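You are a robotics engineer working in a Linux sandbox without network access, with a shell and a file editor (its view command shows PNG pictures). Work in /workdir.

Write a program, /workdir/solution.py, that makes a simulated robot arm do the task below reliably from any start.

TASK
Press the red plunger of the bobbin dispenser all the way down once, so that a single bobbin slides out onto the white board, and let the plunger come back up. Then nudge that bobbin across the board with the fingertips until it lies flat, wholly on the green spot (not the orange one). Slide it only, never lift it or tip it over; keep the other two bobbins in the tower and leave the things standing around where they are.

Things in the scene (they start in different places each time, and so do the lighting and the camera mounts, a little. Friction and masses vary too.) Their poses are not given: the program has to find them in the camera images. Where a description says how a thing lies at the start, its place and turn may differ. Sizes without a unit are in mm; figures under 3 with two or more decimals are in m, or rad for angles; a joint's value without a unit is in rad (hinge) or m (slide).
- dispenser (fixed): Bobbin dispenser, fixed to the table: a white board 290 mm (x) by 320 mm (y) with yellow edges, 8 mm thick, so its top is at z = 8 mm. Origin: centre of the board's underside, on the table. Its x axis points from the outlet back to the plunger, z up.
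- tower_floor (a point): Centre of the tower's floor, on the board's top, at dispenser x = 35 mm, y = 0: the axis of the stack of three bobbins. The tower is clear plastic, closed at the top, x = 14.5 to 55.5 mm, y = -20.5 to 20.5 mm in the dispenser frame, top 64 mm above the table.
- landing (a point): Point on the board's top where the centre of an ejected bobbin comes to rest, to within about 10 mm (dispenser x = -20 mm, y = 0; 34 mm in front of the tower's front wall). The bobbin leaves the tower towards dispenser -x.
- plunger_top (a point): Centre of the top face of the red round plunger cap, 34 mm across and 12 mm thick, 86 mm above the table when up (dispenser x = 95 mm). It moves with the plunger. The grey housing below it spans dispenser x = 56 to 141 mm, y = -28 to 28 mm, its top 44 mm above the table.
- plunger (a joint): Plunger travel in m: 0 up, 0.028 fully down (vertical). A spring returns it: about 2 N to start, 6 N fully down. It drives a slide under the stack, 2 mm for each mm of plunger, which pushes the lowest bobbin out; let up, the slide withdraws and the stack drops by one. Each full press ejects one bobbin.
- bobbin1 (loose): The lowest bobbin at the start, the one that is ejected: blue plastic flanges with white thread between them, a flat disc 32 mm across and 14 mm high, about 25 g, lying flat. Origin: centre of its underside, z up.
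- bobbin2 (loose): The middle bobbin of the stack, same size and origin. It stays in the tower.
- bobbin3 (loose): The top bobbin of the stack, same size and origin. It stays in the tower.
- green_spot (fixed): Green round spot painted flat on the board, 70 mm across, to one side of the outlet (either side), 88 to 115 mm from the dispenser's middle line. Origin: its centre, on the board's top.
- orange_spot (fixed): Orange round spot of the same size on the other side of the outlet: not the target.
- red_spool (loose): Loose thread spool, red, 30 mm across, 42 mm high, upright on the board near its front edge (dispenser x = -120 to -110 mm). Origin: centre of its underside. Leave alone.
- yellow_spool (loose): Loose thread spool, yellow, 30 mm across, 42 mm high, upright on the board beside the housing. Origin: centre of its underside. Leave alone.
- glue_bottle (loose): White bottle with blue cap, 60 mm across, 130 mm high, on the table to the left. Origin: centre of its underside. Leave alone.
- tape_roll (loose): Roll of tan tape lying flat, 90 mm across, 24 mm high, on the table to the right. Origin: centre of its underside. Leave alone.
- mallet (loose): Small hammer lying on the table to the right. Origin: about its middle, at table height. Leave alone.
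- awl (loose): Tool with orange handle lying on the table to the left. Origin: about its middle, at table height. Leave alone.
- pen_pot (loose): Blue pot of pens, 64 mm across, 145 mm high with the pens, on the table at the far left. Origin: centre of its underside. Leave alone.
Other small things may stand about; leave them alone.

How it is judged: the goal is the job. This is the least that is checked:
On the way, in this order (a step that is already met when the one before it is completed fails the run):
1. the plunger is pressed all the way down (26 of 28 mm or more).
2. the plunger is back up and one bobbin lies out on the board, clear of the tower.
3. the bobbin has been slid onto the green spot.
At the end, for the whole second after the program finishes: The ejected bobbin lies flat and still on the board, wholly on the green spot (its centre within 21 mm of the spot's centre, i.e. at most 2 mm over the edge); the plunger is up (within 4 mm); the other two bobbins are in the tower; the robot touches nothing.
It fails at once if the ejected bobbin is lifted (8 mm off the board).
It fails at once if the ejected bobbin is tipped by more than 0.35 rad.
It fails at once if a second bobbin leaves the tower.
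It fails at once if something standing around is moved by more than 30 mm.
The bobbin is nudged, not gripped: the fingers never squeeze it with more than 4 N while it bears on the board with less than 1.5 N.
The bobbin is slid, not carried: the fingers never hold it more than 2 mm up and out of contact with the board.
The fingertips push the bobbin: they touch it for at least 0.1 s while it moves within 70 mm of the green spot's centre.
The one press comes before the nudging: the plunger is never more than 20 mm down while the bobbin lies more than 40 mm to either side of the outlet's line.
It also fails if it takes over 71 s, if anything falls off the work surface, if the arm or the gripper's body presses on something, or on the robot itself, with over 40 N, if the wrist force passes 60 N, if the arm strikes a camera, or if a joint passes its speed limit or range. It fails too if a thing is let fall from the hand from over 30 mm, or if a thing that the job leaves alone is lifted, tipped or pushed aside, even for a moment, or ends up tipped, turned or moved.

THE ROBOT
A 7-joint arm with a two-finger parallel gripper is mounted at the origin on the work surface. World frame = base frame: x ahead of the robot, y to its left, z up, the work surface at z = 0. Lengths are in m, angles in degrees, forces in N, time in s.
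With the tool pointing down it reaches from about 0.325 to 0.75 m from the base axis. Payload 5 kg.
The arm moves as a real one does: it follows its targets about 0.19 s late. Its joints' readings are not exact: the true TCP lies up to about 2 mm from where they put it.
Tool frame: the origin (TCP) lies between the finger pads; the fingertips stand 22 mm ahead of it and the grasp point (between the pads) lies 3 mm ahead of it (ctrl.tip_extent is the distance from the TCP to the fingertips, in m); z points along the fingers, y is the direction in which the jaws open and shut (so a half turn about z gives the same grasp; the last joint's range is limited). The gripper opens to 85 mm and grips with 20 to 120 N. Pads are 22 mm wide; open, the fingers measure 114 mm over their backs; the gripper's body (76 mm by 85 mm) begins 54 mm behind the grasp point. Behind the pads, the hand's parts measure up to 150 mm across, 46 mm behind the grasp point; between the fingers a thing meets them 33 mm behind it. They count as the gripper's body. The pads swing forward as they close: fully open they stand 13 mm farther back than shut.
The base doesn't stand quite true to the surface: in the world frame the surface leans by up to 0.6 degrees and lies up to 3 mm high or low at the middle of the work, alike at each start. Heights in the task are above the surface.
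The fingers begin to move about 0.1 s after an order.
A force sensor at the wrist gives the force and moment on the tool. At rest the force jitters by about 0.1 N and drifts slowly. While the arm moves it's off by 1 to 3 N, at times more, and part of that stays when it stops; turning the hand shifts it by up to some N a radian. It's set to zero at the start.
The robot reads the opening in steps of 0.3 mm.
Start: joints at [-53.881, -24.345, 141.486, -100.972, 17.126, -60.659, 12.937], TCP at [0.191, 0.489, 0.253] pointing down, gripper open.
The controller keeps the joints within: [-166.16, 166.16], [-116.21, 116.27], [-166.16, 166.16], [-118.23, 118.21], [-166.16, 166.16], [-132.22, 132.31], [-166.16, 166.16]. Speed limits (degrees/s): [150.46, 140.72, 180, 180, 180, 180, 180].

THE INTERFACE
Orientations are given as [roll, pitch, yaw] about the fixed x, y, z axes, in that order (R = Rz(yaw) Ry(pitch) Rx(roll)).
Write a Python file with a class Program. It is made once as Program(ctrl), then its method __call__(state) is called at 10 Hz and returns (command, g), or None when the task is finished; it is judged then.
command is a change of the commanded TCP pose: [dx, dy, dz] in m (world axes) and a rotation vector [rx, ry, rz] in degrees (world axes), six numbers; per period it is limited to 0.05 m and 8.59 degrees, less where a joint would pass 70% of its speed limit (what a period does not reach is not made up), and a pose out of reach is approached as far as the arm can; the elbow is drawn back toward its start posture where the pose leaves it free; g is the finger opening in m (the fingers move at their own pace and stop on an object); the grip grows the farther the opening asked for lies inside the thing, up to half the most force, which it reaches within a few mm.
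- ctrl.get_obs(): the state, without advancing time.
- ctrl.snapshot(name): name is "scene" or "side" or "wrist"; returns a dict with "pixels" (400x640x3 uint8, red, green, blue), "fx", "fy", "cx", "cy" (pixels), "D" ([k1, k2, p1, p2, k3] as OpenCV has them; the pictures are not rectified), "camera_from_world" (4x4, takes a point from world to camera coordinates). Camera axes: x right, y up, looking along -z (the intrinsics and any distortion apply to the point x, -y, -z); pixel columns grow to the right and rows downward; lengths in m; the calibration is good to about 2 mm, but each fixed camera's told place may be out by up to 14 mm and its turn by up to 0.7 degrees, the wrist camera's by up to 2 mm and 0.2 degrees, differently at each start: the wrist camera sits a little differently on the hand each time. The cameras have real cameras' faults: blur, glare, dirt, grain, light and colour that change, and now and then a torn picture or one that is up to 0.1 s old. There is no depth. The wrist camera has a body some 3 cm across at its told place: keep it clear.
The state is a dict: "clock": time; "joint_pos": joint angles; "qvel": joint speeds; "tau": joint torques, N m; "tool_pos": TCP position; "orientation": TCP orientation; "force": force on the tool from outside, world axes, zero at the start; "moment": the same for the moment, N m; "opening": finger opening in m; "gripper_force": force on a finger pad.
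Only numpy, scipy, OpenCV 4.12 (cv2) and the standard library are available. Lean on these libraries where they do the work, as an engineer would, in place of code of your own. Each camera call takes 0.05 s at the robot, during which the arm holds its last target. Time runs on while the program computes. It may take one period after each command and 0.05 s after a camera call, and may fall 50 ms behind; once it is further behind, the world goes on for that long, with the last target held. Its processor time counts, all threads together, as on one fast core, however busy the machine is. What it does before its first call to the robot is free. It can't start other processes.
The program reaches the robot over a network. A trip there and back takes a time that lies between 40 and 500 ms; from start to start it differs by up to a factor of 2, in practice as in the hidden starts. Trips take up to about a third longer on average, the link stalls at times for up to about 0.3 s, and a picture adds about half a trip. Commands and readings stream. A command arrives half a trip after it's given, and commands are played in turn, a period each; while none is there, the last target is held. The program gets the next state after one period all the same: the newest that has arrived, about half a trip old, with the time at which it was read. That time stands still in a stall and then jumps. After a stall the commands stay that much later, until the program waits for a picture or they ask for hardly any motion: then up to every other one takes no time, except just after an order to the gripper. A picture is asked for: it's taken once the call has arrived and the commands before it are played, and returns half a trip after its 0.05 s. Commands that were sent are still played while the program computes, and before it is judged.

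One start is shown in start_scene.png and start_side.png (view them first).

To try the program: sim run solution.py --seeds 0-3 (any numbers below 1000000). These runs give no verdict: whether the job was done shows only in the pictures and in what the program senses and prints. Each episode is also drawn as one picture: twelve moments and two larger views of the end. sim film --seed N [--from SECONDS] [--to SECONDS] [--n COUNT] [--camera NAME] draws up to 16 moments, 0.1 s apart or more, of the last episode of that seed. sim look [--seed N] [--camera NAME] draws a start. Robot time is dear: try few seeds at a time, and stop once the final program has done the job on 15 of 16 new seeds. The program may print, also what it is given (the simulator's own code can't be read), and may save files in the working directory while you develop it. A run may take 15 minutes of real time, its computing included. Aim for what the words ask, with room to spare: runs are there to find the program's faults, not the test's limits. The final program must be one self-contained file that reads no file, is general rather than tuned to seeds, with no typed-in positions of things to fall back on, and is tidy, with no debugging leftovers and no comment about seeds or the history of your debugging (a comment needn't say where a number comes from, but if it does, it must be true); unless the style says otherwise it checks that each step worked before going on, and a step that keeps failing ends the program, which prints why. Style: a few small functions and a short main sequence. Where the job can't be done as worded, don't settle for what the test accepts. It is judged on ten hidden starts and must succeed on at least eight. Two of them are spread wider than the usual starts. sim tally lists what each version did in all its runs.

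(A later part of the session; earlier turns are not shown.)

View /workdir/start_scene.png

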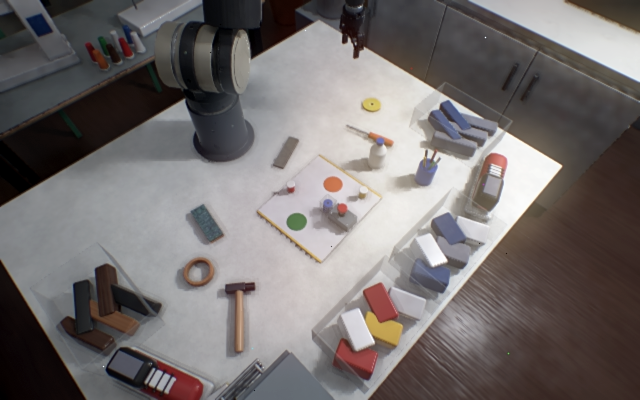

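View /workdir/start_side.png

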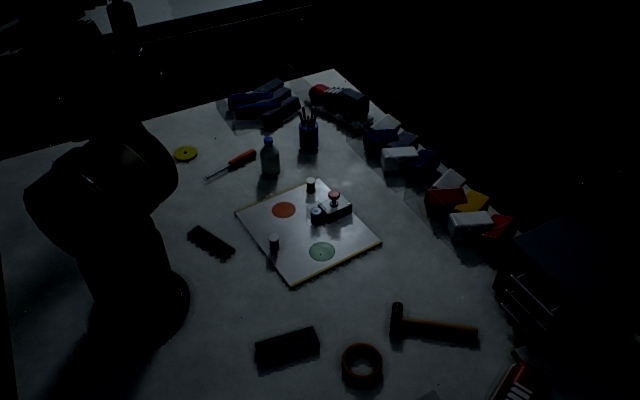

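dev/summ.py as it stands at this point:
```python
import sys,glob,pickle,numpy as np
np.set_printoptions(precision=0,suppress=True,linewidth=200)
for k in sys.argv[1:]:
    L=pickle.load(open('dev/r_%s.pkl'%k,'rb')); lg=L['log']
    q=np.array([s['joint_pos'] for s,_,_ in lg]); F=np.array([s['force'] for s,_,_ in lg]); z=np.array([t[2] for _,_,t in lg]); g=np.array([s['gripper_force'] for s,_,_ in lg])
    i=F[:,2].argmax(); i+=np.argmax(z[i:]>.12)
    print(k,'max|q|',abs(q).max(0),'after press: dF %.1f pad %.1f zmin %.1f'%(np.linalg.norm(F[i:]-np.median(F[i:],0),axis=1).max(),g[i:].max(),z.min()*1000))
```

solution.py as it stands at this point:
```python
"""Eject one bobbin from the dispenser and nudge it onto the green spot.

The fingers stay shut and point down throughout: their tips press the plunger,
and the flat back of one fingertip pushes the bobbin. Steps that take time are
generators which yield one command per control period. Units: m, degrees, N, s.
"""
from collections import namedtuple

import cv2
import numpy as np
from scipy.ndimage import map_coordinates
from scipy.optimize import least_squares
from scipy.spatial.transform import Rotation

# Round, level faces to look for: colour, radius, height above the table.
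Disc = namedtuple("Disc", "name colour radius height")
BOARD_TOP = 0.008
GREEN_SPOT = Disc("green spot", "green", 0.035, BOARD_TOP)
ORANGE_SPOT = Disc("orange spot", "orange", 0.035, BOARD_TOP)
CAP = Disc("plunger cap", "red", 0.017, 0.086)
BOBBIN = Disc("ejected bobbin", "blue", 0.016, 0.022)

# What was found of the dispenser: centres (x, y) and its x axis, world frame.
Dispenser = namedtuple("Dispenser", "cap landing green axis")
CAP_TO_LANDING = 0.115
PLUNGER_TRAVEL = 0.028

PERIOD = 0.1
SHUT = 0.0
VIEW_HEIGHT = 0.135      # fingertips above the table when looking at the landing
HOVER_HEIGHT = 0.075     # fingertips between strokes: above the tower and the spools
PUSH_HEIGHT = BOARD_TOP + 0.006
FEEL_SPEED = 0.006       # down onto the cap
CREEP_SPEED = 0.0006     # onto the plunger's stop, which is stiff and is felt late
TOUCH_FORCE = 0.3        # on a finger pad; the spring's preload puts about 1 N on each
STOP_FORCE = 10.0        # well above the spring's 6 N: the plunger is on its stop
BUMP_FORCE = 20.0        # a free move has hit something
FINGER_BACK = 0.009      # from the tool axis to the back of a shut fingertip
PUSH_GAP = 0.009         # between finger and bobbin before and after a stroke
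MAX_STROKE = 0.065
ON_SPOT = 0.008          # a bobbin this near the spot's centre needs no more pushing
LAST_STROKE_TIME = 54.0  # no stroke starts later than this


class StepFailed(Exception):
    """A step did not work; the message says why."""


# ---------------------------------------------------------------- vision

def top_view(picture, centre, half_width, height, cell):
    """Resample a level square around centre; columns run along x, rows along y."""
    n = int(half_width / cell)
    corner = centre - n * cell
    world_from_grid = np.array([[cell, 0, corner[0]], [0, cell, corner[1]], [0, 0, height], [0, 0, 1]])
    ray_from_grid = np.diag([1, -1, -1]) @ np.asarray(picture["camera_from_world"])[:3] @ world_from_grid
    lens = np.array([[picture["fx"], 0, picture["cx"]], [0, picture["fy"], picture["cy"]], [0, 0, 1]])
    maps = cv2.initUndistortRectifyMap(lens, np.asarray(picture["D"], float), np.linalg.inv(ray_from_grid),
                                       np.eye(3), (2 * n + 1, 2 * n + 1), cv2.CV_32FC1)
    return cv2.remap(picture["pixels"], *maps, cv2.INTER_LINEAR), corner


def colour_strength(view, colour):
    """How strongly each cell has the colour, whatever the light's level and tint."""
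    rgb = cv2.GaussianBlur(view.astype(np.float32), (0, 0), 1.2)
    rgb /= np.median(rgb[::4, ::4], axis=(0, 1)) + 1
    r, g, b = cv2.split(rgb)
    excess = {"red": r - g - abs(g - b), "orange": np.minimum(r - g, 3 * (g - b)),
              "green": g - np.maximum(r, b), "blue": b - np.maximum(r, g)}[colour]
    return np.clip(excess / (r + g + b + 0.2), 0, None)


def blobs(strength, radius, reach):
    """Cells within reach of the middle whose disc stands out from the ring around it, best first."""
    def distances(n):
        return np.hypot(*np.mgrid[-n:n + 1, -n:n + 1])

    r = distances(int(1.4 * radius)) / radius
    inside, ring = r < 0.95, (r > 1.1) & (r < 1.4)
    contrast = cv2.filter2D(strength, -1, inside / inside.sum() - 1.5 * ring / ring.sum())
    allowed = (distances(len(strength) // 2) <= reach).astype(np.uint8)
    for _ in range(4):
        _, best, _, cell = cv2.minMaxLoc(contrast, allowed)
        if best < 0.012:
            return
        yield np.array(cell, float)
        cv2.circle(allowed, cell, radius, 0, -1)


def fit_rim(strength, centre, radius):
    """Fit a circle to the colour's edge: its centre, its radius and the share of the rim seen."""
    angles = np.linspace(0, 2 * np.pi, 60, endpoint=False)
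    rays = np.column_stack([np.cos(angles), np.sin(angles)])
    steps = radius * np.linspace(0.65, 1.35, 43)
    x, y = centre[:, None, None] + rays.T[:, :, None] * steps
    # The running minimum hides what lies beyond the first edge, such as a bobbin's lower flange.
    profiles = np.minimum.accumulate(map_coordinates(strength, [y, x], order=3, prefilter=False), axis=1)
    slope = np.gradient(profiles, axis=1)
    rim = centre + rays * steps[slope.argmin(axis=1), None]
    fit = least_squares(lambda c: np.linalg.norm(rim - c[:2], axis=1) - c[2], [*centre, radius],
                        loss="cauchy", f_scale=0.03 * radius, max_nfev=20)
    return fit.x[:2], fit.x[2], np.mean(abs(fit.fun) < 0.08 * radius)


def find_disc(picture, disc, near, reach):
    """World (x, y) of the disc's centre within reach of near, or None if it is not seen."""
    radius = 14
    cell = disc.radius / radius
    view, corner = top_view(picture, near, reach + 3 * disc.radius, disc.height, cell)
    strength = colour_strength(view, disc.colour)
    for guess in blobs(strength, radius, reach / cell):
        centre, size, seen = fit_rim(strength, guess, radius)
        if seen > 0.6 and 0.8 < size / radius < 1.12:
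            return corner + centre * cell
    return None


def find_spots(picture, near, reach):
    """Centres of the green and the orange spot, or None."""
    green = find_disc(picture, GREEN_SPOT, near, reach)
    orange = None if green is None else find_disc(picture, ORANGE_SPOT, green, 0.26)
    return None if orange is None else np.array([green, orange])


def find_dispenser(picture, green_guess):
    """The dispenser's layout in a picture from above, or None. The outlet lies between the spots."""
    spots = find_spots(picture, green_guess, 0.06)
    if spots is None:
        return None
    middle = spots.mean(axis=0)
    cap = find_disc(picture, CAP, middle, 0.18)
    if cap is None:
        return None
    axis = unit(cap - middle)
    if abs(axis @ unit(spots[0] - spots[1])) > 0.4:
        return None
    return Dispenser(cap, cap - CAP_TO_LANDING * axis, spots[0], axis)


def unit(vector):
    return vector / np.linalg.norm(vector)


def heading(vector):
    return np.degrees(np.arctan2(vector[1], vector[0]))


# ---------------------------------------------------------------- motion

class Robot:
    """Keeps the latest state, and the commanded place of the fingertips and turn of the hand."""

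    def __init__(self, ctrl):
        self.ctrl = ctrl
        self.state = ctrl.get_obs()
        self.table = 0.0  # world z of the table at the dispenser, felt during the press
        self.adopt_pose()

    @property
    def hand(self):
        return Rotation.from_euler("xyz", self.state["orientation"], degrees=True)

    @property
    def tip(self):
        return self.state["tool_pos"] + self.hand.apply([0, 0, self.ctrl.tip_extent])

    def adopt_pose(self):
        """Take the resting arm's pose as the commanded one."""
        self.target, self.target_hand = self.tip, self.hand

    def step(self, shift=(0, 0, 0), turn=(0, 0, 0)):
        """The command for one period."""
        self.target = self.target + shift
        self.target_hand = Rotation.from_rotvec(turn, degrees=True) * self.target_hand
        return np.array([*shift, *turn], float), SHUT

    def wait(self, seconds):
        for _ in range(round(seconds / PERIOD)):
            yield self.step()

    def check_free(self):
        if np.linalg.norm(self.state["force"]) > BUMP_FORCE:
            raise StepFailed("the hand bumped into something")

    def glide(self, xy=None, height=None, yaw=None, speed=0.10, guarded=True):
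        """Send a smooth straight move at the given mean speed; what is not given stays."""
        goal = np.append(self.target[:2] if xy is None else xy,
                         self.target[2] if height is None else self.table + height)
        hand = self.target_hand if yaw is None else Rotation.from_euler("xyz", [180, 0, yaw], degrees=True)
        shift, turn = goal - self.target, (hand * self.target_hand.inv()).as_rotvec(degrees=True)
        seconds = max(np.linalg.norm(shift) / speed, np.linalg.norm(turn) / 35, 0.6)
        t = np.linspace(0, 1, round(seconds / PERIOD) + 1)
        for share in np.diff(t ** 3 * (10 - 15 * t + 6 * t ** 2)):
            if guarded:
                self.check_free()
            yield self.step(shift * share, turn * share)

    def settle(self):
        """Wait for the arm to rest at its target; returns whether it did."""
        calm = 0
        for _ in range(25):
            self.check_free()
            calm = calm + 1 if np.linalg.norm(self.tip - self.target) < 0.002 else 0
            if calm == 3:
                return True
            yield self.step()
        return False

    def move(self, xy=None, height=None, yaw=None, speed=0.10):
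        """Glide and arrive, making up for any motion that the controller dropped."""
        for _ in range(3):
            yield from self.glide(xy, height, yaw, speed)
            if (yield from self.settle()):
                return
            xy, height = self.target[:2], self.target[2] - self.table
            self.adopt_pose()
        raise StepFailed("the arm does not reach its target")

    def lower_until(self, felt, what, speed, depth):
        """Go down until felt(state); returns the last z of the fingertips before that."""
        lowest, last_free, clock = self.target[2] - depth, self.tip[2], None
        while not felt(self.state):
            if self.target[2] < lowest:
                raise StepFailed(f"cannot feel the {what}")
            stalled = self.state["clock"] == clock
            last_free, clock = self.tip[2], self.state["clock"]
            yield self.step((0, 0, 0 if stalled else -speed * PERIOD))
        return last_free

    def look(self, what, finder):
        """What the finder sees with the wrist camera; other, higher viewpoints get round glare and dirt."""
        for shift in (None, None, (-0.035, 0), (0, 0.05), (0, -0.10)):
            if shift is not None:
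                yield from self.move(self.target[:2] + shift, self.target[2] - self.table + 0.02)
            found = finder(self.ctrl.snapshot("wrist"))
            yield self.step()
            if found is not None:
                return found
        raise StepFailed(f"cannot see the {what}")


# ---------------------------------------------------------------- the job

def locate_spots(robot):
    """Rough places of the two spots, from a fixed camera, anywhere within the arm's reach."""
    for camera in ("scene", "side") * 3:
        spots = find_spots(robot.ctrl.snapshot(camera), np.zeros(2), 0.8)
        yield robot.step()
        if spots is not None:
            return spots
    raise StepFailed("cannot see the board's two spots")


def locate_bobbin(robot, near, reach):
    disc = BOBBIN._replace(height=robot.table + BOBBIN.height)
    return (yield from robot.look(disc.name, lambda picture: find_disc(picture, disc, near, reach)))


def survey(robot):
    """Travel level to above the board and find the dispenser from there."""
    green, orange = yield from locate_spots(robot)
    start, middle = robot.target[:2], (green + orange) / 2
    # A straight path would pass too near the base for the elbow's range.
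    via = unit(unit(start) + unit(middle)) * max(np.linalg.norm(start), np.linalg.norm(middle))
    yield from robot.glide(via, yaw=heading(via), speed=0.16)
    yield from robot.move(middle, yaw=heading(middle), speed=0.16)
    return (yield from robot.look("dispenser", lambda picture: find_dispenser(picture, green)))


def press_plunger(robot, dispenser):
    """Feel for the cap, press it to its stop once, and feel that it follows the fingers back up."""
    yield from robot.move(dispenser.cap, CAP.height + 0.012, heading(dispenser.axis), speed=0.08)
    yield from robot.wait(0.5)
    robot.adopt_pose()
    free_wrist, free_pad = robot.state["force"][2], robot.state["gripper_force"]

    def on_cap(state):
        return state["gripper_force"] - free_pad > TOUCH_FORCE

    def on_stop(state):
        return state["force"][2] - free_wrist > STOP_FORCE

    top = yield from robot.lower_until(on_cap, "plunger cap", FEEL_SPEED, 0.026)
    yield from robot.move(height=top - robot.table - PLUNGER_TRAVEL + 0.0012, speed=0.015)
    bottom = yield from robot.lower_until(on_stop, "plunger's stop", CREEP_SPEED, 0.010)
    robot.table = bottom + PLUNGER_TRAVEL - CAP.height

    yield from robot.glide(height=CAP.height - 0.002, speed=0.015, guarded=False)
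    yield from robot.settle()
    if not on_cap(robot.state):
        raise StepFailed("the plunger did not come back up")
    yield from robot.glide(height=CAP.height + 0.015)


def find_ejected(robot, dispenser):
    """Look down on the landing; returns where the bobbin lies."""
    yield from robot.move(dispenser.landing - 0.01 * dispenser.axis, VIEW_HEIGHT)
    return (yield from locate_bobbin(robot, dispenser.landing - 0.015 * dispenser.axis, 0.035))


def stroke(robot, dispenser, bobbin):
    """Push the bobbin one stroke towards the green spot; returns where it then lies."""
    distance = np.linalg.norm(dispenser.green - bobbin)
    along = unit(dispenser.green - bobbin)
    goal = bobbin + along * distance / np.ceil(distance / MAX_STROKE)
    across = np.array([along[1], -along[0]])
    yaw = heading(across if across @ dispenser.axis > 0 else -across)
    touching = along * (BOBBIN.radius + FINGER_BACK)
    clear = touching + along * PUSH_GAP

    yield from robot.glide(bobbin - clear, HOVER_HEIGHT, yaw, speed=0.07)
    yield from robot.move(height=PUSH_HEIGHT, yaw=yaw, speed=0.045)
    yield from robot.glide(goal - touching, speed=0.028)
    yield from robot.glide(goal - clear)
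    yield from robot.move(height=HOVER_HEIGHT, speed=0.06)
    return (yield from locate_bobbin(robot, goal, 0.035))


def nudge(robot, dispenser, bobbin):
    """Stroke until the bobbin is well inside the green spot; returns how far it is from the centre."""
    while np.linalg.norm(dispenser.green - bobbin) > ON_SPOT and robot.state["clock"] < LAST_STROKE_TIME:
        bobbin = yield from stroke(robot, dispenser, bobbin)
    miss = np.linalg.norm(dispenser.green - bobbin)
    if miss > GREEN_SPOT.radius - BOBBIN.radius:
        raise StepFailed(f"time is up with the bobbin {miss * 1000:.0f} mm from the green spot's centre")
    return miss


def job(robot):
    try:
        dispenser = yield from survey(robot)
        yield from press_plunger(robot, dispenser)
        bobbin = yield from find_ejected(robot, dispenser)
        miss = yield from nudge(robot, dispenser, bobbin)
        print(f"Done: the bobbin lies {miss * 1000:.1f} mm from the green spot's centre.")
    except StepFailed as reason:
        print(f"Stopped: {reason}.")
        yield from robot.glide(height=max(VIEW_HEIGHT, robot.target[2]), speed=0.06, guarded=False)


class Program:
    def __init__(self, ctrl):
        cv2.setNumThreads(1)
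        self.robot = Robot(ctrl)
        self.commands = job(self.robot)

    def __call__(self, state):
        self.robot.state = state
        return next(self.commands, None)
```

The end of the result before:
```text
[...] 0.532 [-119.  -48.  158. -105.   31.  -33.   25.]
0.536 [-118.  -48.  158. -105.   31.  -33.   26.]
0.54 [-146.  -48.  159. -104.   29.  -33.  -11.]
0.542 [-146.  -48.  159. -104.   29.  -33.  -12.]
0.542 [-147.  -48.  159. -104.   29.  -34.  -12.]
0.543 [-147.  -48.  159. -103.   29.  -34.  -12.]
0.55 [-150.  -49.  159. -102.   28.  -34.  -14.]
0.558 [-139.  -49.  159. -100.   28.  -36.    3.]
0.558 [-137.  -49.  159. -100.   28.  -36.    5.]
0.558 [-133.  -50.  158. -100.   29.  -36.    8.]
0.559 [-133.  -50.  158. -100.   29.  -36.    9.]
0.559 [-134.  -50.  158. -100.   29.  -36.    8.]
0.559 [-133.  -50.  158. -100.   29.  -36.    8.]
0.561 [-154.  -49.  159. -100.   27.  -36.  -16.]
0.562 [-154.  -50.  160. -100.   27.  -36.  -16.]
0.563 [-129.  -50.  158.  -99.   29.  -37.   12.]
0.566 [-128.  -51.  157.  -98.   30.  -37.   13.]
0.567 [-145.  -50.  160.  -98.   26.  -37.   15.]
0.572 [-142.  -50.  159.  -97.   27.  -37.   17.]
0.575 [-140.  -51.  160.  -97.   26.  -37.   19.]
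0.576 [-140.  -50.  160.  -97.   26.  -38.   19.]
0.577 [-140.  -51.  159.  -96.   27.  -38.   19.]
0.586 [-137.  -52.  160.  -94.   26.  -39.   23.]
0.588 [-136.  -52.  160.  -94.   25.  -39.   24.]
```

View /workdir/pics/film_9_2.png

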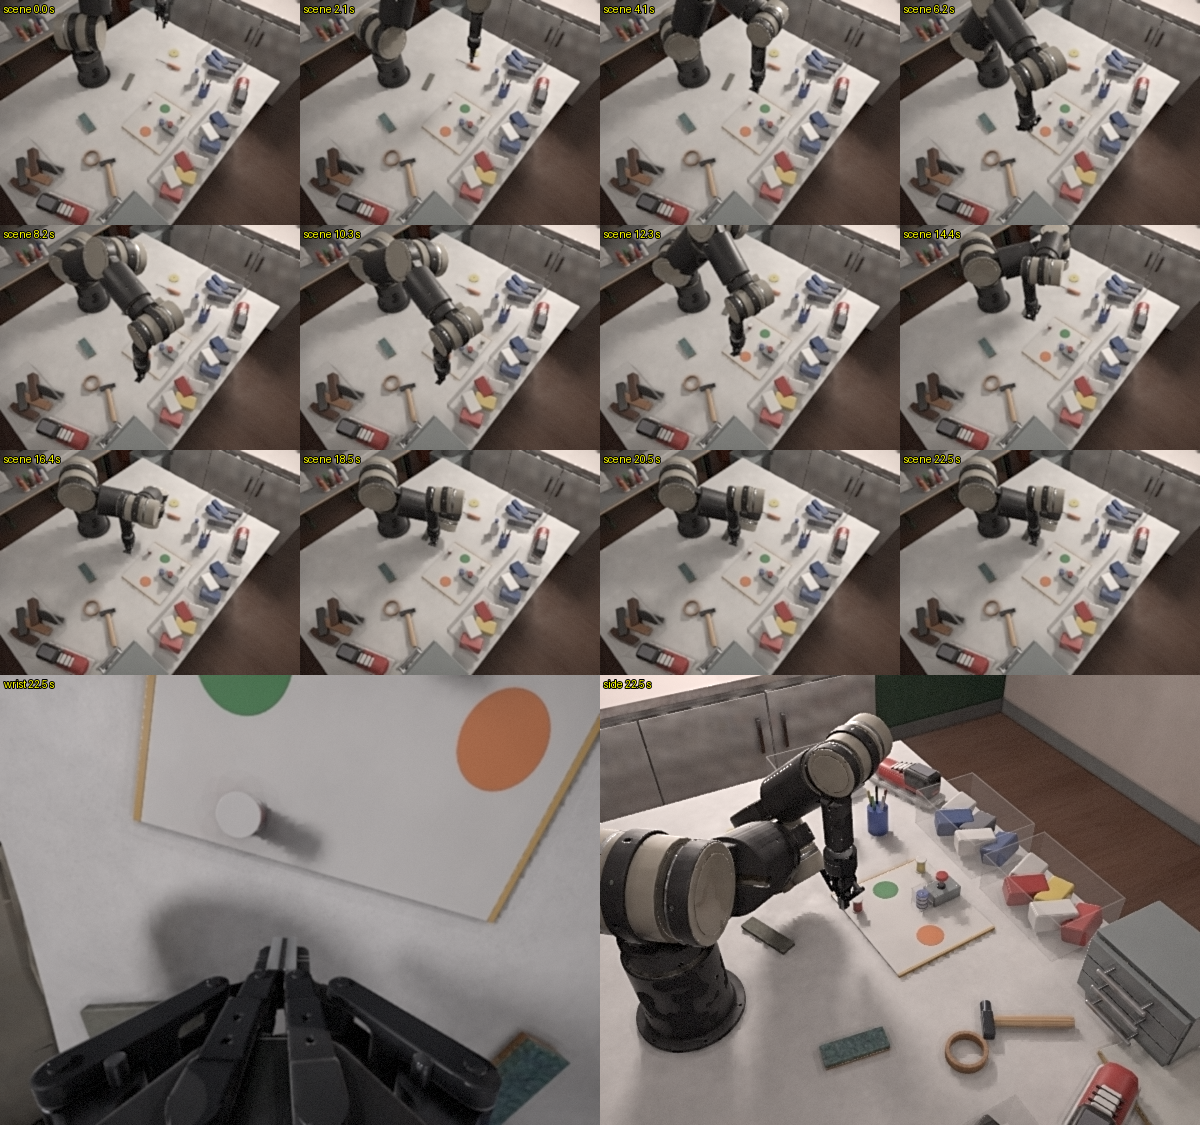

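```bash
cd /workdir; python3 - <<'E'
s=open('solution.py').read()
def rep(a,b):
    global s
    assert s.count(a)==1,a; s=s.replace(a,b)
rep("The fingers stay shut and point down throughout: their tips press the plunger,","The fingers stay shut throughout: their tips press the plunger from above,")
rep("VIEW_HEIGHT = ","""HAND_LENGTH = 0.373      # from the wrist to the fingertips
WRIST_RADIUS = 0.472     # with the wrist nearer the base axis, the elbow joint meets its limit
MAX_LEAN = 12.0          # more would bring the fingers against the tower
VIEW_HEIGHT = """)
rep("MAX_STROKE = ","PUSH_OFFSET = 0.003      # the pad meets the bobbin off its middle, for more room at the tower\nMAX_STROKE = ")
rep("class Robot:",'''def hand_pose(xy, yaw):
    """Fingers down at xy; near the base the hand leans outward so that the elbow can stay up."""
    outward = unit(xy)
    shortfall = max(WRIST_RADIUS - np.linalg.norm(xy), 0)
    lean = min(np.degrees(np.arcsin(shortfall / HAND_LENGTH)), MAX_LEAN)
    return (Rotation.from_rotvec([-lean * outward[1], lean * outward[0], 0], degrees=True)
            * Rotation.from_euler("xyz", [180, 0, yaw], degrees=True))


class Robot:''')
rep("""during the press
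        self.adopt_pose()""","""during the press
        self.yaw = self.state["orientation"][2]
        self.adopt_pose()""")
rep("""        self.target = self.target + shift
        self.target_hand = Rotation.from_rotvec(turn, degrees=True) * self.target_hand
        return np.array([*shift, *turn], float), SHUT""","""        hand = Rotation.from_rotvec(turn, degrees=True) * self.target_hand
        finger = [0, 0, self.ctrl.tip_extent]
        swing = hand.apply(finger) - self.target_hand.apply(finger)
        self.target, self.target_hand = self.target + shift, hand
        return np.concatenate([shift - swing, turn]), SHUT""")
rep("""        hand = self.target_hand if yaw is None else Rotation.from_euler("xyz", [180, 0, yaw], degrees=True)
        shift, turn = goal - self.target, (hand * self.target_hand.inv()).as_rotvec(degrees=True)
""","""        self.yaw = self.yaw if yaw is None else yaw
        shift = goal - self.target
        turn = (hand_pose(goal[:2], self.yaw) * self.target_hand.inv()).as_rotvec(degrees=True)
""")
rep("""    yaw = heading(across if across @ dispenser.axis > 0 else -across)
    touching = along * (BOBBIN.radius + FINGER_BACK)
""","""    if across @ dispenser.axis < 0:
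        across = -across
    touching = along * (BOBBIN.radius + FINGER_BACK) + across * PUSH_OFFSET
""")
rep("HOVER_HEIGHT, yaw, speed","HOVER_HEIGHT, heading(across), speed")
rep("height=PUSH_HEIGHT, yaw=yaw,","height=PUSH_HEIGHT,")
open('solution.py','w').write(s)
E
cat solution.py dev/tail.py > dev/dbg.py; for s in 35 20 23; do sim run dev/dbg.py --seeds $s; done | tee dev/o.txt; python3 dev/summ.py $(grep -o 'dump [0-9]*' dev/o.txt | cut -d' ' -f2)
```

```text
seed 35: ran (36.28 s, 0.08 s of it while the program computed)
  peaks (forces smoothed over 0.04 s; joint_speed as a share of its limit): {'wrist_N': 16.48, 'joint_speed': 0.23}
  printed:
    0.0 green spot [ 0.47   -0.0148] [470.  -14.8] 0.881 1.0
    0.0 orange spot [0.4056 0.1755] [-64.4 190.3] 0.92 1.0
    4.0 green spot [0.4682 0.0032] [-1.8 18. ] 0.932 1.0
    4.0 orange spot [0.4034 0.1923] [-64.8 189.1] 0.978 1.0
    4.0 plunger cap [0.5575 0.1318] [121.7  34.1] 0.938 1.0
    7.6-9.9 plunger cap z=86.8 [-0.7  0.   1.3] 0.6
    11.7-15.8 plunger's stop z=58.0 [-0.4  1.1 11.3] 5.6
    20.4 ejected bobbin [0.4502 0.0971] [17.9  0.3] 1.008 1.0
    27.8 ejected bobbin [0.459  0.0465] [-0.1 -3.6] 0.971 0.85
    34.5 ejected bobbin [0.4689 0.0002] [ 0.7 -2.9] 1.004 0.82
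    Done: the bobbin lies 3.0 mm from the green spot's centre.
    table 0.0000 dump 45345
seed 35 drawn, picture: /workdir/pics/film_10_35.png
1 run
seed 20: ran (36.93 s, 0.08 s of it while the program computed)
  peaks (forces smoothed over 0.04 s; joint_speed as a share of its limit): {'wrist_N': 17.9, 'joint_speed': 0.23}
  printed:
    0.0 green spot [ 0.4389 -0.1597] [ 438.9 -159.7] 0.886 1.0
    0.0 orange spot [0.4962 0.0251] [ 57.3 184.9] 0.938 1.0
    5.1 green spot [ 0.4331 -0.152 ] [-5.8  7.7] 0.935 1.0
    5.1 orange spot [0.4885 0.0336] [ 55.4 185.5] 0.981 1.0
    5.1 plunger cap [ 0.5691 -0.0864] [108.3 -27.2] 0.937 1.0
    8.5-11.2 plunger cap z=84.5 [ 1.1 -0.5  1.8] 0.7
    13.0-15.9 plunger's stop z=56.1 [ 0.5  1.3 12. ] 5.9
    20.3 ejected bobbin [ 0.4603 -0.0527] [17.3  2.1] 1.004 1.0
    27.8 ejected bobbin [ 0.4452 -0.1058] [-1.5 -3.4] 0.993 0.88
    35.0 ejected bobbin [ 0.4325 -0.1551] [-0.6 -3.1] 1.037 0.88
    Done: the bobbin lies 3.1 mm from the green spot's centre.
    table -0.0019 dump 82086
seed 20 drawn, picture: /workdir/pics/film_11_20.png
1 run
seed 23: ran (36.16 s, 0.1 s of it while the program computed)
  peaks (forces smoothed over 0.04 s; joint_speed as a share of its limit): {'wrist_N': 18.03, 'joint_speed': 0.26}
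  printed:
    0.0 green spot [0.5384 0.2723] [538.4 272.3] 0.945 1.0
    0.0 orange spot [0.5721 0.0522] [  33.7 -220.1] 0.946 1.0
    4.1 green spot [0.5423 0.2675] [ 3.9 -4.8] 0.967 1.0
    4.1 orange spot [0.5773 0.0478] [  35.  -219.7] 0.958 1.0
    4.1 plunger cap [0.6724 0.1601] [112.6   2.5] 0.962 1.0
    7.6-10.1 plunger cap z=86.7 [-0.9 -0.9  1.3] 0.7
    12.0-14.7 plunger's stop z=58.5 [-1.4  1.4 10.3] 5.2
    19.2 ejected bobbin [0.558  0.1527] [15.6 -4.6] 1.014 1.0
    27.0 ejected bobbin [0.5498 0.2116] [-0.3  1.5] 1.03 0.95
    34.2 ejected bobbin [0.5425 0.2693] [0.2 1.8] 1.063 0.88
    Done: the bobbin lies 1.8 mm from the green spot's centre.
    table 0.0005 dump 20614
seed 23 drawn, picture: /workdir/pics/film_12_23.png
1 run
45345 max|q| [127.  46. 158. 118.  38.  62.  13.] after press: dF 2.3 pad 0.0 zmin 13.7
82086 max|q| [147.  47. 158. 118.  39.  61.  16.] after press: dF 1.7 pad 0.0 zmin 11.8
20614 max|q| [133.  59. 160. 101.  28.  66.  23.] after press: dF 1.8 pad 0.2 zmin 14.2
```

```bash
cd /workdir; python3 - <<'E'
import pickle,numpy as np
np.set_printoptions(precision=2,suppress=True,linewidth=220)
for k in (38978,43452,73362,22741,45345,82086,20614):
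    lg=pickle.load(open('dev/r_%d.pkl'%k,'rb'))['log']
    g=np.array([s['gripper_force'] for s,_,t in lg if t[2]<.018]); print(k,len(g),(g>0).sum(),g[g>0], set(s['opening'] for s,_,t in lg if t[2]<.018))
E
sim film --seed 35 --from 23 --to 27 --n 4 --camera side;sim film --seed 35 --from 30.5 --to 33 --n 4 --camera wrist
```

View /workdir/pics/film_10_35.png

```text
38978 85 38 [0.02 0.04 0.03 0.03 0.02 0.02 0.02 0.02 0.02 0.02 0.02 0.02 0.03 0.02 0.02 0.02 0.02 0.02 0.02 0.   0.06 0.03 0.03 0.02 0.02 0.02 0.02 0.03 0.04 0.04 0.03 0.03 0.03 0.03 0.04 0.04 0.05 0.  ] {0.0}
43452 74 34 [0.04 0.02 0.03 0.07 0.13 0.16 0.18 0.27 0.33 0.39 0.44 0.47 0.52 0.52 0.52 0.42 0.02 0.02 0.03 0.04 0.04 0.05 0.09 0.15 0.21 0.27 0.32 0.36 0.39 0.41 0.4  0.38 0.36 0.29] {0.0}
73362 71 31 [0.02 0.02 0.03 0.05 0.08 0.07 0.04 0.02 0.02 0.02 0.02 0.02 0.02 0.04 0.02 0.   0.   0.02 0.02 0.02 0.31 0.48 0.13 0.02 0.02 0.03 0.05 0.05 0.04 0.04 0.04] {0.0}
22741 73 34 [0.02 0.06 0.08 0.11 0.16 0.2  0.2  0.19 0.19 0.17 0.19 0.2  0.2  0.19 0.16 0.15 0.13 0.08 0.05 0.06 0.08 0.12 0.19 0.2  0.22 0.2  0.18 0.21 0.21 0.21 0.18 0.16 0.15 0.1 ] {0.0}
45345 69 33 [0.03 0.04 0.03 0.02 0.02 0.02 0.02 0.02 0.02 0.02 0.02 0.02 0.02 0.02 0.02 0.02 0.   0.03 0.04 0.02 0.02 0.02 0.02 0.02 0.02 0.02 0.02 0.02 0.02 0.02 0.02 0.01 0.  ] {0.0}
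82086 74 33 [0.   0.04 0.03 0.03 0.03 0.02 0.03 0.03 0.03 0.02 0.03 0.03 0.03 0.03 0.02 0.02 0.02 0.05 0.03 0.03 0.03 0.02 0.03 0.03 0.03 0.03 0.03 0.03 0.03 0.02 0.02 0.02 0.  ] {0.0}
20614 76 39 [0.01 0.03 0.05 0.06 0.09 0.13 0.16 0.15 0.17 0.13 0.13 0.14 0.15 0.13 0.14 0.14 0.14 0.13 0.12 0.11 0.03 0.02 0.03 0.04 0.06 0.09 0.13 0.15 0.15 0.16 0.15 0.14 0.15 0.16 0.14 0.13 0.12 0.12 0.12] {0.0}
picture: /workdir/pics/part_1_35.png
picture: /workdir/pics/part_2_35.png
```

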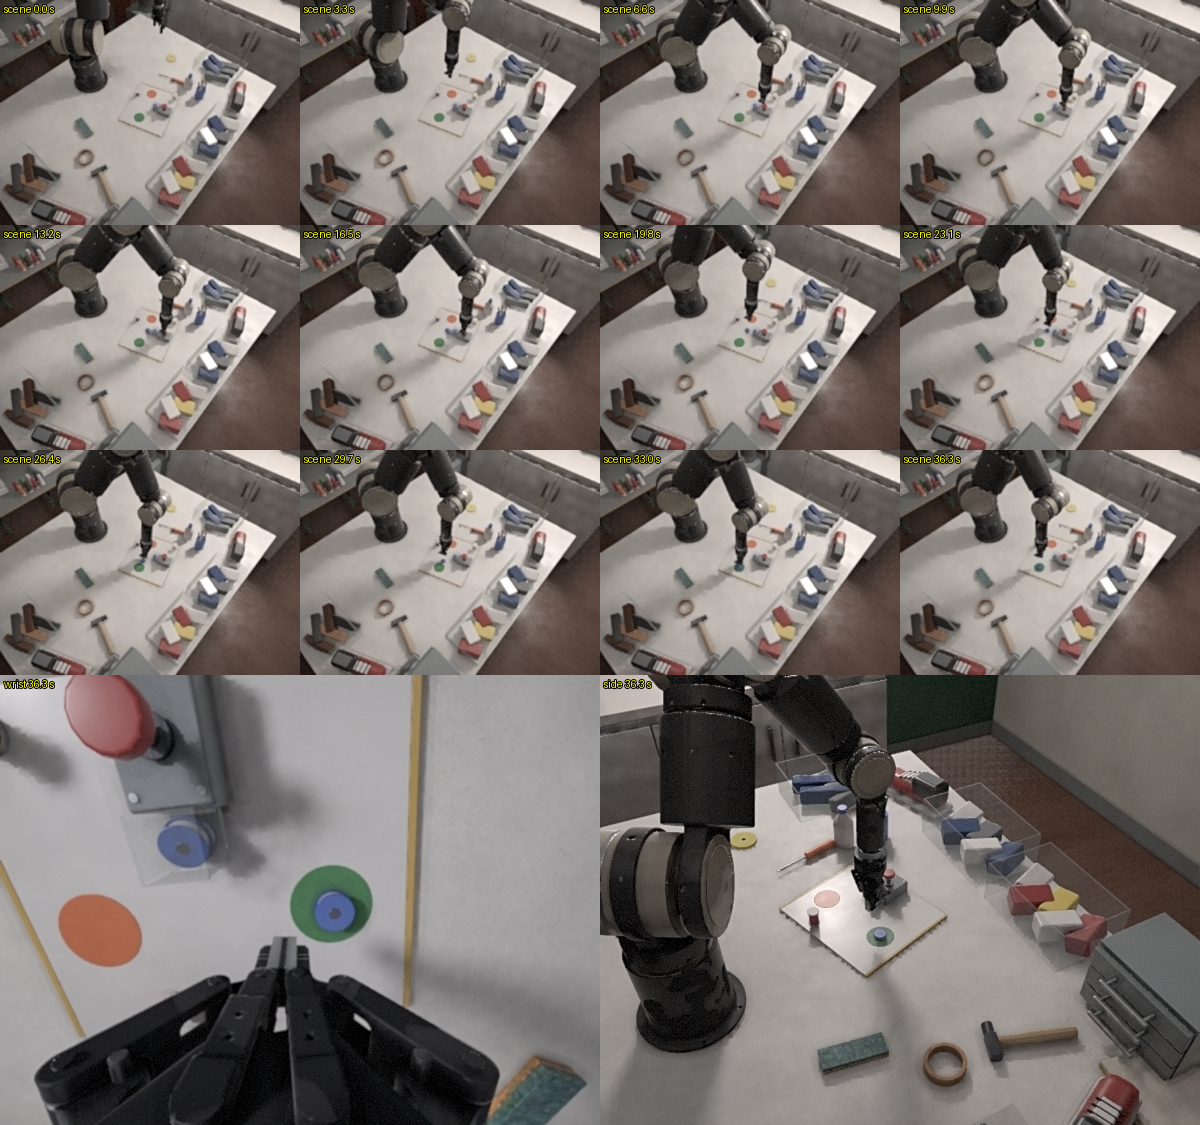

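```bash
cd /workdir; sed -i 's/^FINGER_BACK = 0.009/FINGER_BACK = 0.011/; s/^PUSH_GAP = 0.009/PUSH_GAP = 0.008/; s/^WRIST_RADIUS = 0.472 .*/WRIST_RADIUS = 0.48      # with the wrist nearer the base axis, the elbow joint nears its limit/' solution.py
cat solution.py dev/tail.py - > dev/fault.py <<'E'
WRIST_RADIUS=0.56
_n=[0,0]; _f2=find_dispenser; _s2=stroke
def find_dispenser(*a):
    _n[0]+=1; r=_f2(*a); return r if _n[0]>4 else None
def stroke(r,d,b):
    _n[1]+=1
    if _n[1]==2: d=d._replace(green=d.green-0.014*d.axis+0.008*unit(d.green-b))
    return (yield from _s2(r,d,b))
E
sim run dev/fault.py --seeds 36 | tee dev/o.txt; python3 dev/summ.py $(grep -o 'dump [0-9]*' dev/o.txt | cut -d' ' -f2); sim tally | tail -3; cat solution.py
```

```text
seed 36: ran (51.18 s)
  peaks (forces smoothed over 0.04 s; joint_speed as a share of its limit): {'wrist_N': 14.57, 'joint_speed': 0.28}
  printed:
    0.0 green spot [ 0.4333 -0.1827] [ 433.3 -182.7] 0.897 1.0
    0.0 orange spot [0.4266 0.0089] [ -6.7 191.6] 0.933 1.0
    5.0 green spot [ 0.4371 -0.1924] [ 3.8 -9.7] 0.929 1.0
    5.0 orange spot [ 0.4299 -0.0023] [ -7.2 190.1] 0.963 1.0
    5.0 plunger cap [ 0.5443 -0.1113] [110.8 -14. ] 0.932 1.0
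    5.3 green spot [ 0.4371 -0.1925] [ 3.8 -9.7] 0.928 1.0
    5.3 orange spot [ 0.4299 -0.0021] [ -7.2 190.4] 0.962 1.0
    5.3 plunger cap [ 0.5443 -0.1114] [110.8 -14.1] 0.93 1.0
    7.1 green spot [ 0.4366 -0.1924] [ 3.3 -9.7] 0.927 1.0
    7.1 orange spot [ 0.4295 -0.0017] [ -7.1 190.7] 0.966 1.0
    7.1 plunger cap [ 0.5433 -0.1112] [110.2 -14.2] 0.931 0.73
    8.6 green spot [ 0.4364 -0.1914] [ 3.1 -8.7] 0.924 1.0
    8.6 orange spot [ 0.4292 -0.0012] [ -7.3 190.2] 0.96 1.0
    8.6 plunger cap [ 0.5353 -0.0971] [102.5  -0.8] 0.828 0.65
    10.3 green spot [ 0.437 -0.193] [  3.7 -10.3] 0.929 1.0
    10.3 orange spot [ 0.4299 -0.0019] [ -7.1 191.1] 0.965 1.0
    10.3 plunger cap [ 0.5441 -0.1124] [110.6 -14.9] 0.938 1.0
    14.7-17.4 plunger cap z=84.7 [-0.9  0.7  1. ] 0.5
    19.3-23.6 plunger's stop z=55.9 [-0.9 -1.8 10.7] 5.3
    28.1 ejected bobbin [ 0.4317 -0.1039] [16.5 -8.9] 1.026 0.88
    35.5 ejected bobbin [ 0.4318 -0.1506] [-2.6 -2.2] 0.974 0.92
    42.4 ejected bobbin [ 0.4216 -0.2002] [-2.4 -1.1] 0.981 0.8
    49.3 ejected bobbin [ 0.4363 -0.1925] [-0.7  0.5] 0.989 0.82
    Done: the bobbin lies 0.9 mm from the green spot's centre.
    table -0.0021 dump 36752
seed 36 drawn, picture: /workdir/pics/film_13_36.png
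1 run
36752 max|q| [159.  55. 161. 110.  45.  79.  32.] after press: dF 2.2 pad 0.6 zmin 11.7
version 6, dev/dbg.py: 3 runs, on seeds 20,23,35; peak wrist force 18 N, highest fall 0 mm, largest shift of a thing to be left alone 0 mm
version 7, dev/fault.py: 1 runs, on seeds 36; peak wrist force 15 N, highest fall 0 mm, largest shift of a thing to be left alone 0 mm
The program as it stands hasn't run.
"""Eject one bobbin from the dispenser and nudge it onto the green spot.

The fingers stay shut throughout: their tips press the plunger from above,
and the flat back of one fingertip pushes the bobbin. Steps that take time are
generators which yield one command per control period. Units: m, degrees, N, s.
"""
from collections import namedtuple

import cv2
import numpy as np
from scipy.ndimage import map_coordinates
from scipy.optimize import least_squares
from scipy.spatial.transform import Rotation

# Round, level faces to look for: colour, radius, height above the table.
Disc = namedtuple("Disc", "name colour radius height")
BOARD_TOP = 0.008
GREEN_SPOT = Disc("green spot", "green", 0.035, BOARD_TOP)
ORANGE_SPOT = Disc("orange spot", "orange", 0.035, BOARD_TOP)
CAP = Disc("plunger cap", "red", 0.017, 0.086)
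BOBBIN = Disc("ejected bobbin", "blue", 0.016, 0.022)

# What was found of the dispenser: centres (x, y) and its x axis, world frame.
Dispenser = namedtuple("Dispenser", "cap landing green axis")
CAP_TO_LANDING = 0.115
PLUNGER_TRAVEL = 0.028

PERIOD = 0.1
SHUT = 0.0
HAND_LENGTH = 0.373      # from the wrist to the fingertips
WRIST_RADIUS = 0.48      # with the wrist nearer the base axis, the elbow joint nears its limit
MAX_LEAN = 12.0          # more would bring the fingers against the tower
VIEW_HEIGHT = 0.135      # fingertips above the table when looking at the landing
HOVER_HEIGHT = 0.075     # fingertips between strokes: above the tower and the spools
PUSH_HEIGHT = BOARD_TOP + 0.006
FEEL_SPEED = 0.006       # down onto the cap
CREEP_SPEED = 0.0006     # onto the plunger's stop, which is stiff and is felt late
TOUCH_FORCE = 0.3        # on a finger pad; the spring's preload puts about 1 N on each
STOP_FORCE = 10.0        # well above the spring's 6 N: the plunger is on its stop
BUMP_FORCE = 20.0        # a free move has hit something
FINGER_BACK = 0.011      # from the tool axis to the back of a shut fingertip
PUSH_GAP = 0.008         # between finger and bobbin before and after a stroke
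PUSH_OFFSET = 0.003      # the pad meets the bobbin off its middle, for more room at the tower
MAX_STROKE = 0.065
ON_SPOT = 0.008          # a bobbin this near the spot's centre needs no more pushing
LAST_STROKE_TIME = 54.0  # no stroke starts later than this


class StepFailed(Exception):
    """A step did not work; the message says why."""


# ---------------------------------------------------------------- vision

def top_view(picture, centre, half_width, height, cell):
    """Resample a level square around centre; columns run along x, rows along y."""
    n = int(half_width / cell)
    corner = centre - n * cell
    world_from_grid = np.array([[cell, 0, corner[0]], [0, cell, corner[1]], [0, 0, height], [0, 0, 1]])
    ray_from_grid = np.diag([1, -1, -1]) @ np.asarray(picture["camera_from_world"])[:3] @ world_from_grid
    lens = np.array([[picture["fx"], 0, picture["cx"]], [0, picture["fy"], picture["cy"]], [0, 0, 1]])
    maps = cv2.initUndistortRectifyMap(lens, np.asarray(picture["D"], float), np.linalg.inv(ray_from_grid),
                                       np.eye(3), (2 * n + 1, 2 * n + 1), cv2.CV_32FC1)
    return cv2.remap(picture["pixels"], *maps, cv2.INTER_LINEAR), corner


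def colour_strength(view, colour):
    """How strongly each cell has the colour, whatever the light's level and tint."""
    rgb = cv2.GaussianBlur(view.astype(np.float32), (0, 0), 1.2)
    rgb /= np.median(rgb[::4, ::4], axis=(0, 1)) + 1
    r, g, b = cv2.split(rgb)
    excess = {"red": r - g - abs(g - b), "orange": np.minimum(r - g, 3 * (g - b)),
              "green": g - np.maximum(r, b), "blue": b - np.maximum(r, g)}[colour]
    return np.clip(excess / (r + g + b + 0.2), 0, None)


def blobs(strength, radius, reach):
    """Cells within reach of the middle whose disc stands out from the ring around it, best first."""
    def distances(n):
        return np.hypot(*np.mgrid[-n:n + 1, -n:n + 1])

    r = distances(int(1.4 * radius)) / radius
    inside, ring = r < 0.95, (r > 1.1) & (r < 1.4)
    contrast = cv2.filter2D(strength, -1, inside / inside.sum() - 1.5 * ring / ring.sum())
    allowed = (distances(len(strength) // 2) <= reach).astype(np.uint8)
    for _ in range(4):
        _, best, _, cell = cv2.minMaxLoc(contrast, allowed)
        if best < 0.012:
            return
        yield np.array(cell, float)
        cv2.circle(allowed, cell, radius, 0, -1)


def fit_rim(strength, centre, radius):
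    """Fit a circle to the colour's edge: its centre, its radius and the share of the rim seen."""
    angles = np.linspace(0, 2 * np.pi, 60, endpoint=False)
    rays = np.column_stack([np.cos(angles), np.sin(angles)])
    steps = radius * np.linspace(0.65, 1.35, 43)
    x, y = centre[:, None, None] + rays.T[:, :, None] * steps
    # The running minimum hides what lies beyond the first edge, such as a bobbin's lower flange.
    profiles = np.minimum.accumulate(map_coordinates(strength, [y, x], order=3, prefilter=False), axis=1)
    slope = np.gradient(profiles, axis=1)
    rim = centre + rays * steps[slope.argmin(axis=1), None]
    fit = least_squares(lambda c: np.linalg.norm(rim - c[:2], axis=1) - c[2], [*centre, radius],
                        loss="cauchy", f_scale=0.03 * radius, max_nfev=20)
    return fit.x[:2], fit.x[2], np.mean(abs(fit.fun) < 0.08 * radius)


def find_disc(picture, disc, near, reach):
    """World (x, y) of the disc's centre within reach of near, or None if it is not seen."""
    radius = 14
    cell = disc.radius / radius
    view, corner = top_view(picture, near, reach + 3 * disc.radius, disc.height, cell)
    strength = colour_strength(view, disc.colour)
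    for guess in blobs(strength, radius, reach / cell):
        centre, size, seen = fit_rim(strength, guess, radius)
        if seen > 0.6 and 0.8 < size / radius < 1.12:
            return corner + centre * cell
    return None


def find_spots(picture, near, reach):
    """Centres of the green and the orange spot, or None."""
    green = find_disc(picture, GREEN_SPOT, near, reach)
    orange = None if green is None else find_disc(picture, ORANGE_SPOT, green, 0.26)
    return None if orange is None else np.array([green, orange])


def find_dispenser(picture, green_guess):
    """The dispenser's layout in a picture from above, or None. The outlet lies between the spots."""
    spots = find_spots(picture, green_guess, 0.06)
    if spots is None:
        return None
    middle = spots.mean(axis=0)
    cap = find_disc(picture, CAP, middle, 0.18)
    if cap is None:
        return None
    axis = unit(cap - middle)
    if abs(axis @ unit(spots[0] - spots[1])) > 0.4:
        return None
    return Dispenser(cap, cap - CAP_TO_LANDING * axis, spots[0], axis)


def unit(vector):
    return vector / np.linalg.norm(vector)


def heading(vector):
    return np.degrees(np.arctan2(vector[1], vector[0]))


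# ---------------------------------------------------------------- motion

def hand_pose(xy, yaw):
    """Fingers down at xy; near the base the hand leans outward so that the elbow can stay up."""
    outward = unit(xy)
    shortfall = max(WRIST_RADIUS - np.linalg.norm(xy), 0)
    lean = min(np.degrees(np.arcsin(shortfall / HAND_LENGTH)), MAX_LEAN)
    return (Rotation.from_rotvec([-lean * outward[1], lean * outward[0], 0], degrees=True)
            * Rotation.from_euler("xyz", [180, 0, yaw], degrees=True))


class Robot:
    """Keeps the latest state, and the commanded place of the fingertips and turn of the hand."""

    def __init__(self, ctrl):
        self.ctrl = ctrl
        self.state = ctrl.get_obs()
        self.table = 0.0  # world z of the table at the dispenser, felt during the press
        self.yaw = self.state["orientation"][2]
        self.adopt_pose()

    @property
    def hand(self):
        return Rotation.from_euler("xyz", self.state["orientation"], degrees=True)

    @property
    def tip(self):
        return self.state["tool_pos"] + self.hand.apply([0, 0, self.ctrl.tip_extent])

    def adopt_pose(self):
        """Take the resting arm's pose as the commanded one."""
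        self.target, self.target_hand = self.tip, self.hand

    def step(self, shift=(0, 0, 0), turn=(0, 0, 0)):
        """The command for one period."""
        hand = Rotation.from_rotvec(turn, degrees=True) * self.target_hand
        finger = [0, 0, self.ctrl.tip_extent]
        swing = hand.apply(finger) - self.target_hand.apply(finger)
        self.target, self.target_hand = self.target + shift, hand
        return np.concatenate([shift - swing, turn]), SHUT

    def wait(self, seconds):
        for _ in range(round(seconds / PERIOD)):
            yield self.step()

    def check_free(self):
        if np.linalg.norm(self.state["force"]) > BUMP_FORCE:
            raise StepFailed("the hand bumped into something")

    def glide(self, xy=None, height=None, yaw=None, speed=0.10, guarded=True):
        """Send a smooth straight move at the given mean speed; what is not given stays."""
        goal = np.append(self.target[:2] if xy is None else xy,
                         self.target[2] if height is None else self.table + height)
        self.yaw = self.yaw if yaw is None else yaw
        shift = goal - self.target
        turn = (hand_pose(goal[:2], self.yaw) * self.target_hand.inv()).as_rotvec(degrees=True)
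        seconds = max(np.linalg.norm(shift) / speed, np.linalg.norm(turn) / 35, 0.6)
        t = np.linspace(0, 1, round(seconds / PERIOD) + 1)
        for share in np.diff(t ** 3 * (10 - 15 * t + 6 * t ** 2)):
            if guarded:
                self.check_free()
            yield self.step(shift * share, turn * share)

    def settle(self):
        """Wait for the arm to rest at its target; returns whether it did."""
        calm = 0
        for _ in range(25):
            self.check_free()
            calm = calm + 1 if np.linalg.norm(self.tip - self.target) < 0.002 else 0
            if calm == 3:
                return True
            yield self.step()
        return False

    def move(self, xy=None, height=None, yaw=None, speed=0.10):
        """Glide and arrive, making up for any motion that the controller dropped."""
        for _ in range(3):
            yield from self.glide(xy, height, yaw, speed)
            if (yield from self.settle()):
                return
            xy, height = self.target[:2], self.target[2] - self.table
            self.adopt_pose()
        raise StepFailed("the arm does not reach its target")

    def lower_until(self, felt, what, speed, depth):
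        """Go down until felt(state); returns the last z of the fingertips before that."""
        lowest, last_free, clock = self.target[2] - depth, self.tip[2], None
        while not felt(self.state):
            if self.target[2] < lowest:
                raise StepFailed(f"cannot feel the {what}")
            stalled = self.state["clock"] == clock
            last_free, clock = self.tip[2], self.state["clock"]
            yield self.step((0, 0, 0 if stalled else -speed * PERIOD))
        return last_free

    def look(self, what, finder):
        """What the finder sees with the wrist camera; other, higher viewpoints get round glare and dirt."""
        for shift in (None, None, (-0.035, 0), (0, 0.05), (0, -0.10)):
            if shift is not None:
                yield from self.move(self.target[:2] + shift, self.target[2] - self.table + 0.02)
            found = finder(self.ctrl.snapshot("wrist"))
            yield self.step()
            if found is not None:
                return found
        raise StepFailed(f"cannot see the {what}")


# ---------------------------------------------------------------- the job

def locate_spots(robot):
    """Rough places of the two spots, from a fixed camera, anywhere within the arm's reach."""
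    for camera in ("scene", "side") * 3:
        spots = find_spots(robot.ctrl.snapshot(camera), np.zeros(2), 0.8)
        yield robot.step()
        if spots is not None:
            return spots
    raise StepFailed("cannot see the board's two spots")


def locate_bobbin(robot, near, reach):
    disc = BOBBIN._replace(height=robot.table + BOBBIN.height)
    return (yield from robot.look(disc.name, lambda picture: find_disc(picture, disc, near, reach)))


def survey(robot):
    """Travel level to above the board and find the dispenser from there."""
    green, orange = yield from locate_spots(robot)
    start, middle = robot.target[:2], (green + orange) / 2
    # A straight path would pass too near the base for the elbow's range.
    via = unit(unit(start) + unit(middle)) * max(np.linalg.norm(start), np.linalg.norm(middle))
    yield from robot.glide(via, yaw=heading(via), speed=0.16)
    yield from robot.move(middle, yaw=heading(middle), speed=0.16)
    return (yield from robot.look("dispenser", lambda picture: find_dispenser(picture, green)))


def press_plunger(robot, dispenser):
    """Feel for the cap, press it to its stop once, and feel that it follows the fingers back up."""
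    yield from robot.move(dispenser.cap, CAP.height + 0.012, heading(dispenser.axis), speed=0.08)
    yield from robot.wait(0.5)
    robot.adopt_pose()
    free_wrist, free_pad = robot.state["force"][2], robot.state["gripper_force"]

    def on_cap(state):
        return state["gripper_force"] - free_pad > TOUCH_FORCE

    def on_stop(state):
        return state["force"][2] - free_wrist > STOP_FORCE

    top = yield from robot.lower_until(on_cap, "plunger cap", FEEL_SPEED, 0.026)
    yield from robot.move(height=top - robot.table - PLUNGER_TRAVEL + 0.0012, speed=0.015)
    bottom = yield from robot.lower_until(on_stop, "plunger's stop", CREEP_SPEED, 0.010)
    robot.table = bottom + PLUNGER_TRAVEL - CAP.height

    yield from robot.glide(height=CAP.height - 0.002, speed=0.015, guarded=False)
    yield from robot.settle()
    if not on_cap(robot.state):
        raise StepFailed("the plunger did not come back up")
    yield from robot.glide(height=CAP.height + 0.015)


def find_ejected(robot, dispenser):
    """Look down on the landing; returns where the bobbin lies."""
    yield from robot.move(dispenser.landing - 0.01 * dispenser.axis, VIEW_HEIGHT)
    return (yield from locate_bobbin(robot, dispenser.landing - 0.015 * dispenser.axis, 0.035))


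def stroke(robot, dispenser, bobbin):
    """Push the bobbin one stroke towards the green spot; returns where it then lies."""
    distance = np.linalg.norm(dispenser.green - bobbin)
    along = unit(dispenser.green - bobbin)
    goal = bobbin + along * distance / np.ceil(distance / MAX_STROKE)
    across = np.array([along[1], -along[0]])
    if across @ dispenser.axis < 0:
        across = -across
    touching = along * (BOBBIN.radius + FINGER_BACK) + across * PUSH_OFFSET
    clear = touching + along * PUSH_GAP

    yield from robot.glide(bobbin - clear, HOVER_HEIGHT, heading(across), speed=0.07)
    yield from robot.move(height=PUSH_HEIGHT, speed=0.045)
    yield from robot.glide(goal - touching, speed=0.028)
    yield from robot.glide(goal - clear)
    yield from robot.move(height=HOVER_HEIGHT, speed=0.06)
    return (yield from locate_bobbin(robot, goal, 0.035))


def nudge(robot, dispenser, bobbin):
    """Stroke until the bobbin is well inside the green spot; returns how far it is from the centre."""
    while np.linalg.norm(dispenser.green - bobbin) > ON_SPOT and robot.state["clock"] < LAST_STROKE_TIME:
        bobbin = yield from stroke(robot, dispenser, bobbin)
    miss = np.linalg.norm(dispenser.green - bobbin)
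    if miss > GREEN_SPOT.radius - BOBBIN.radius:
        raise StepFailed(f"time is up with the bobbin {miss * 1000:.0f} mm from the green spot's centre")
    return miss


def job(robot):
    try:
        dispenser = yield from survey(robot)
        yield from press_plunger(robot, dispenser)
        bobbin = yield from find_ejected(robot, dispenser)
        miss = yield from nudge(robot, dispenser, bobbin)
        print(f"Done: the bobbin lies {miss * 1000:.1f} mm from the green spot's centre.")
    except StepFailed as reason:
        print(f"Stopped: {reason}.")
        yield from robot.glide(height=max(VIEW_HEIGHT, robot.target[2]), speed=0.06, guarded=False)


class Program:
    def __init__(self, ctrl):
        cv2.setNumThreads(1)
        self.robot = Robot(ctrl)
        self.commands = job(self.robot)

    def __call__(self, state):
        self.robot.state = state
        return next(self.commands, None)
```

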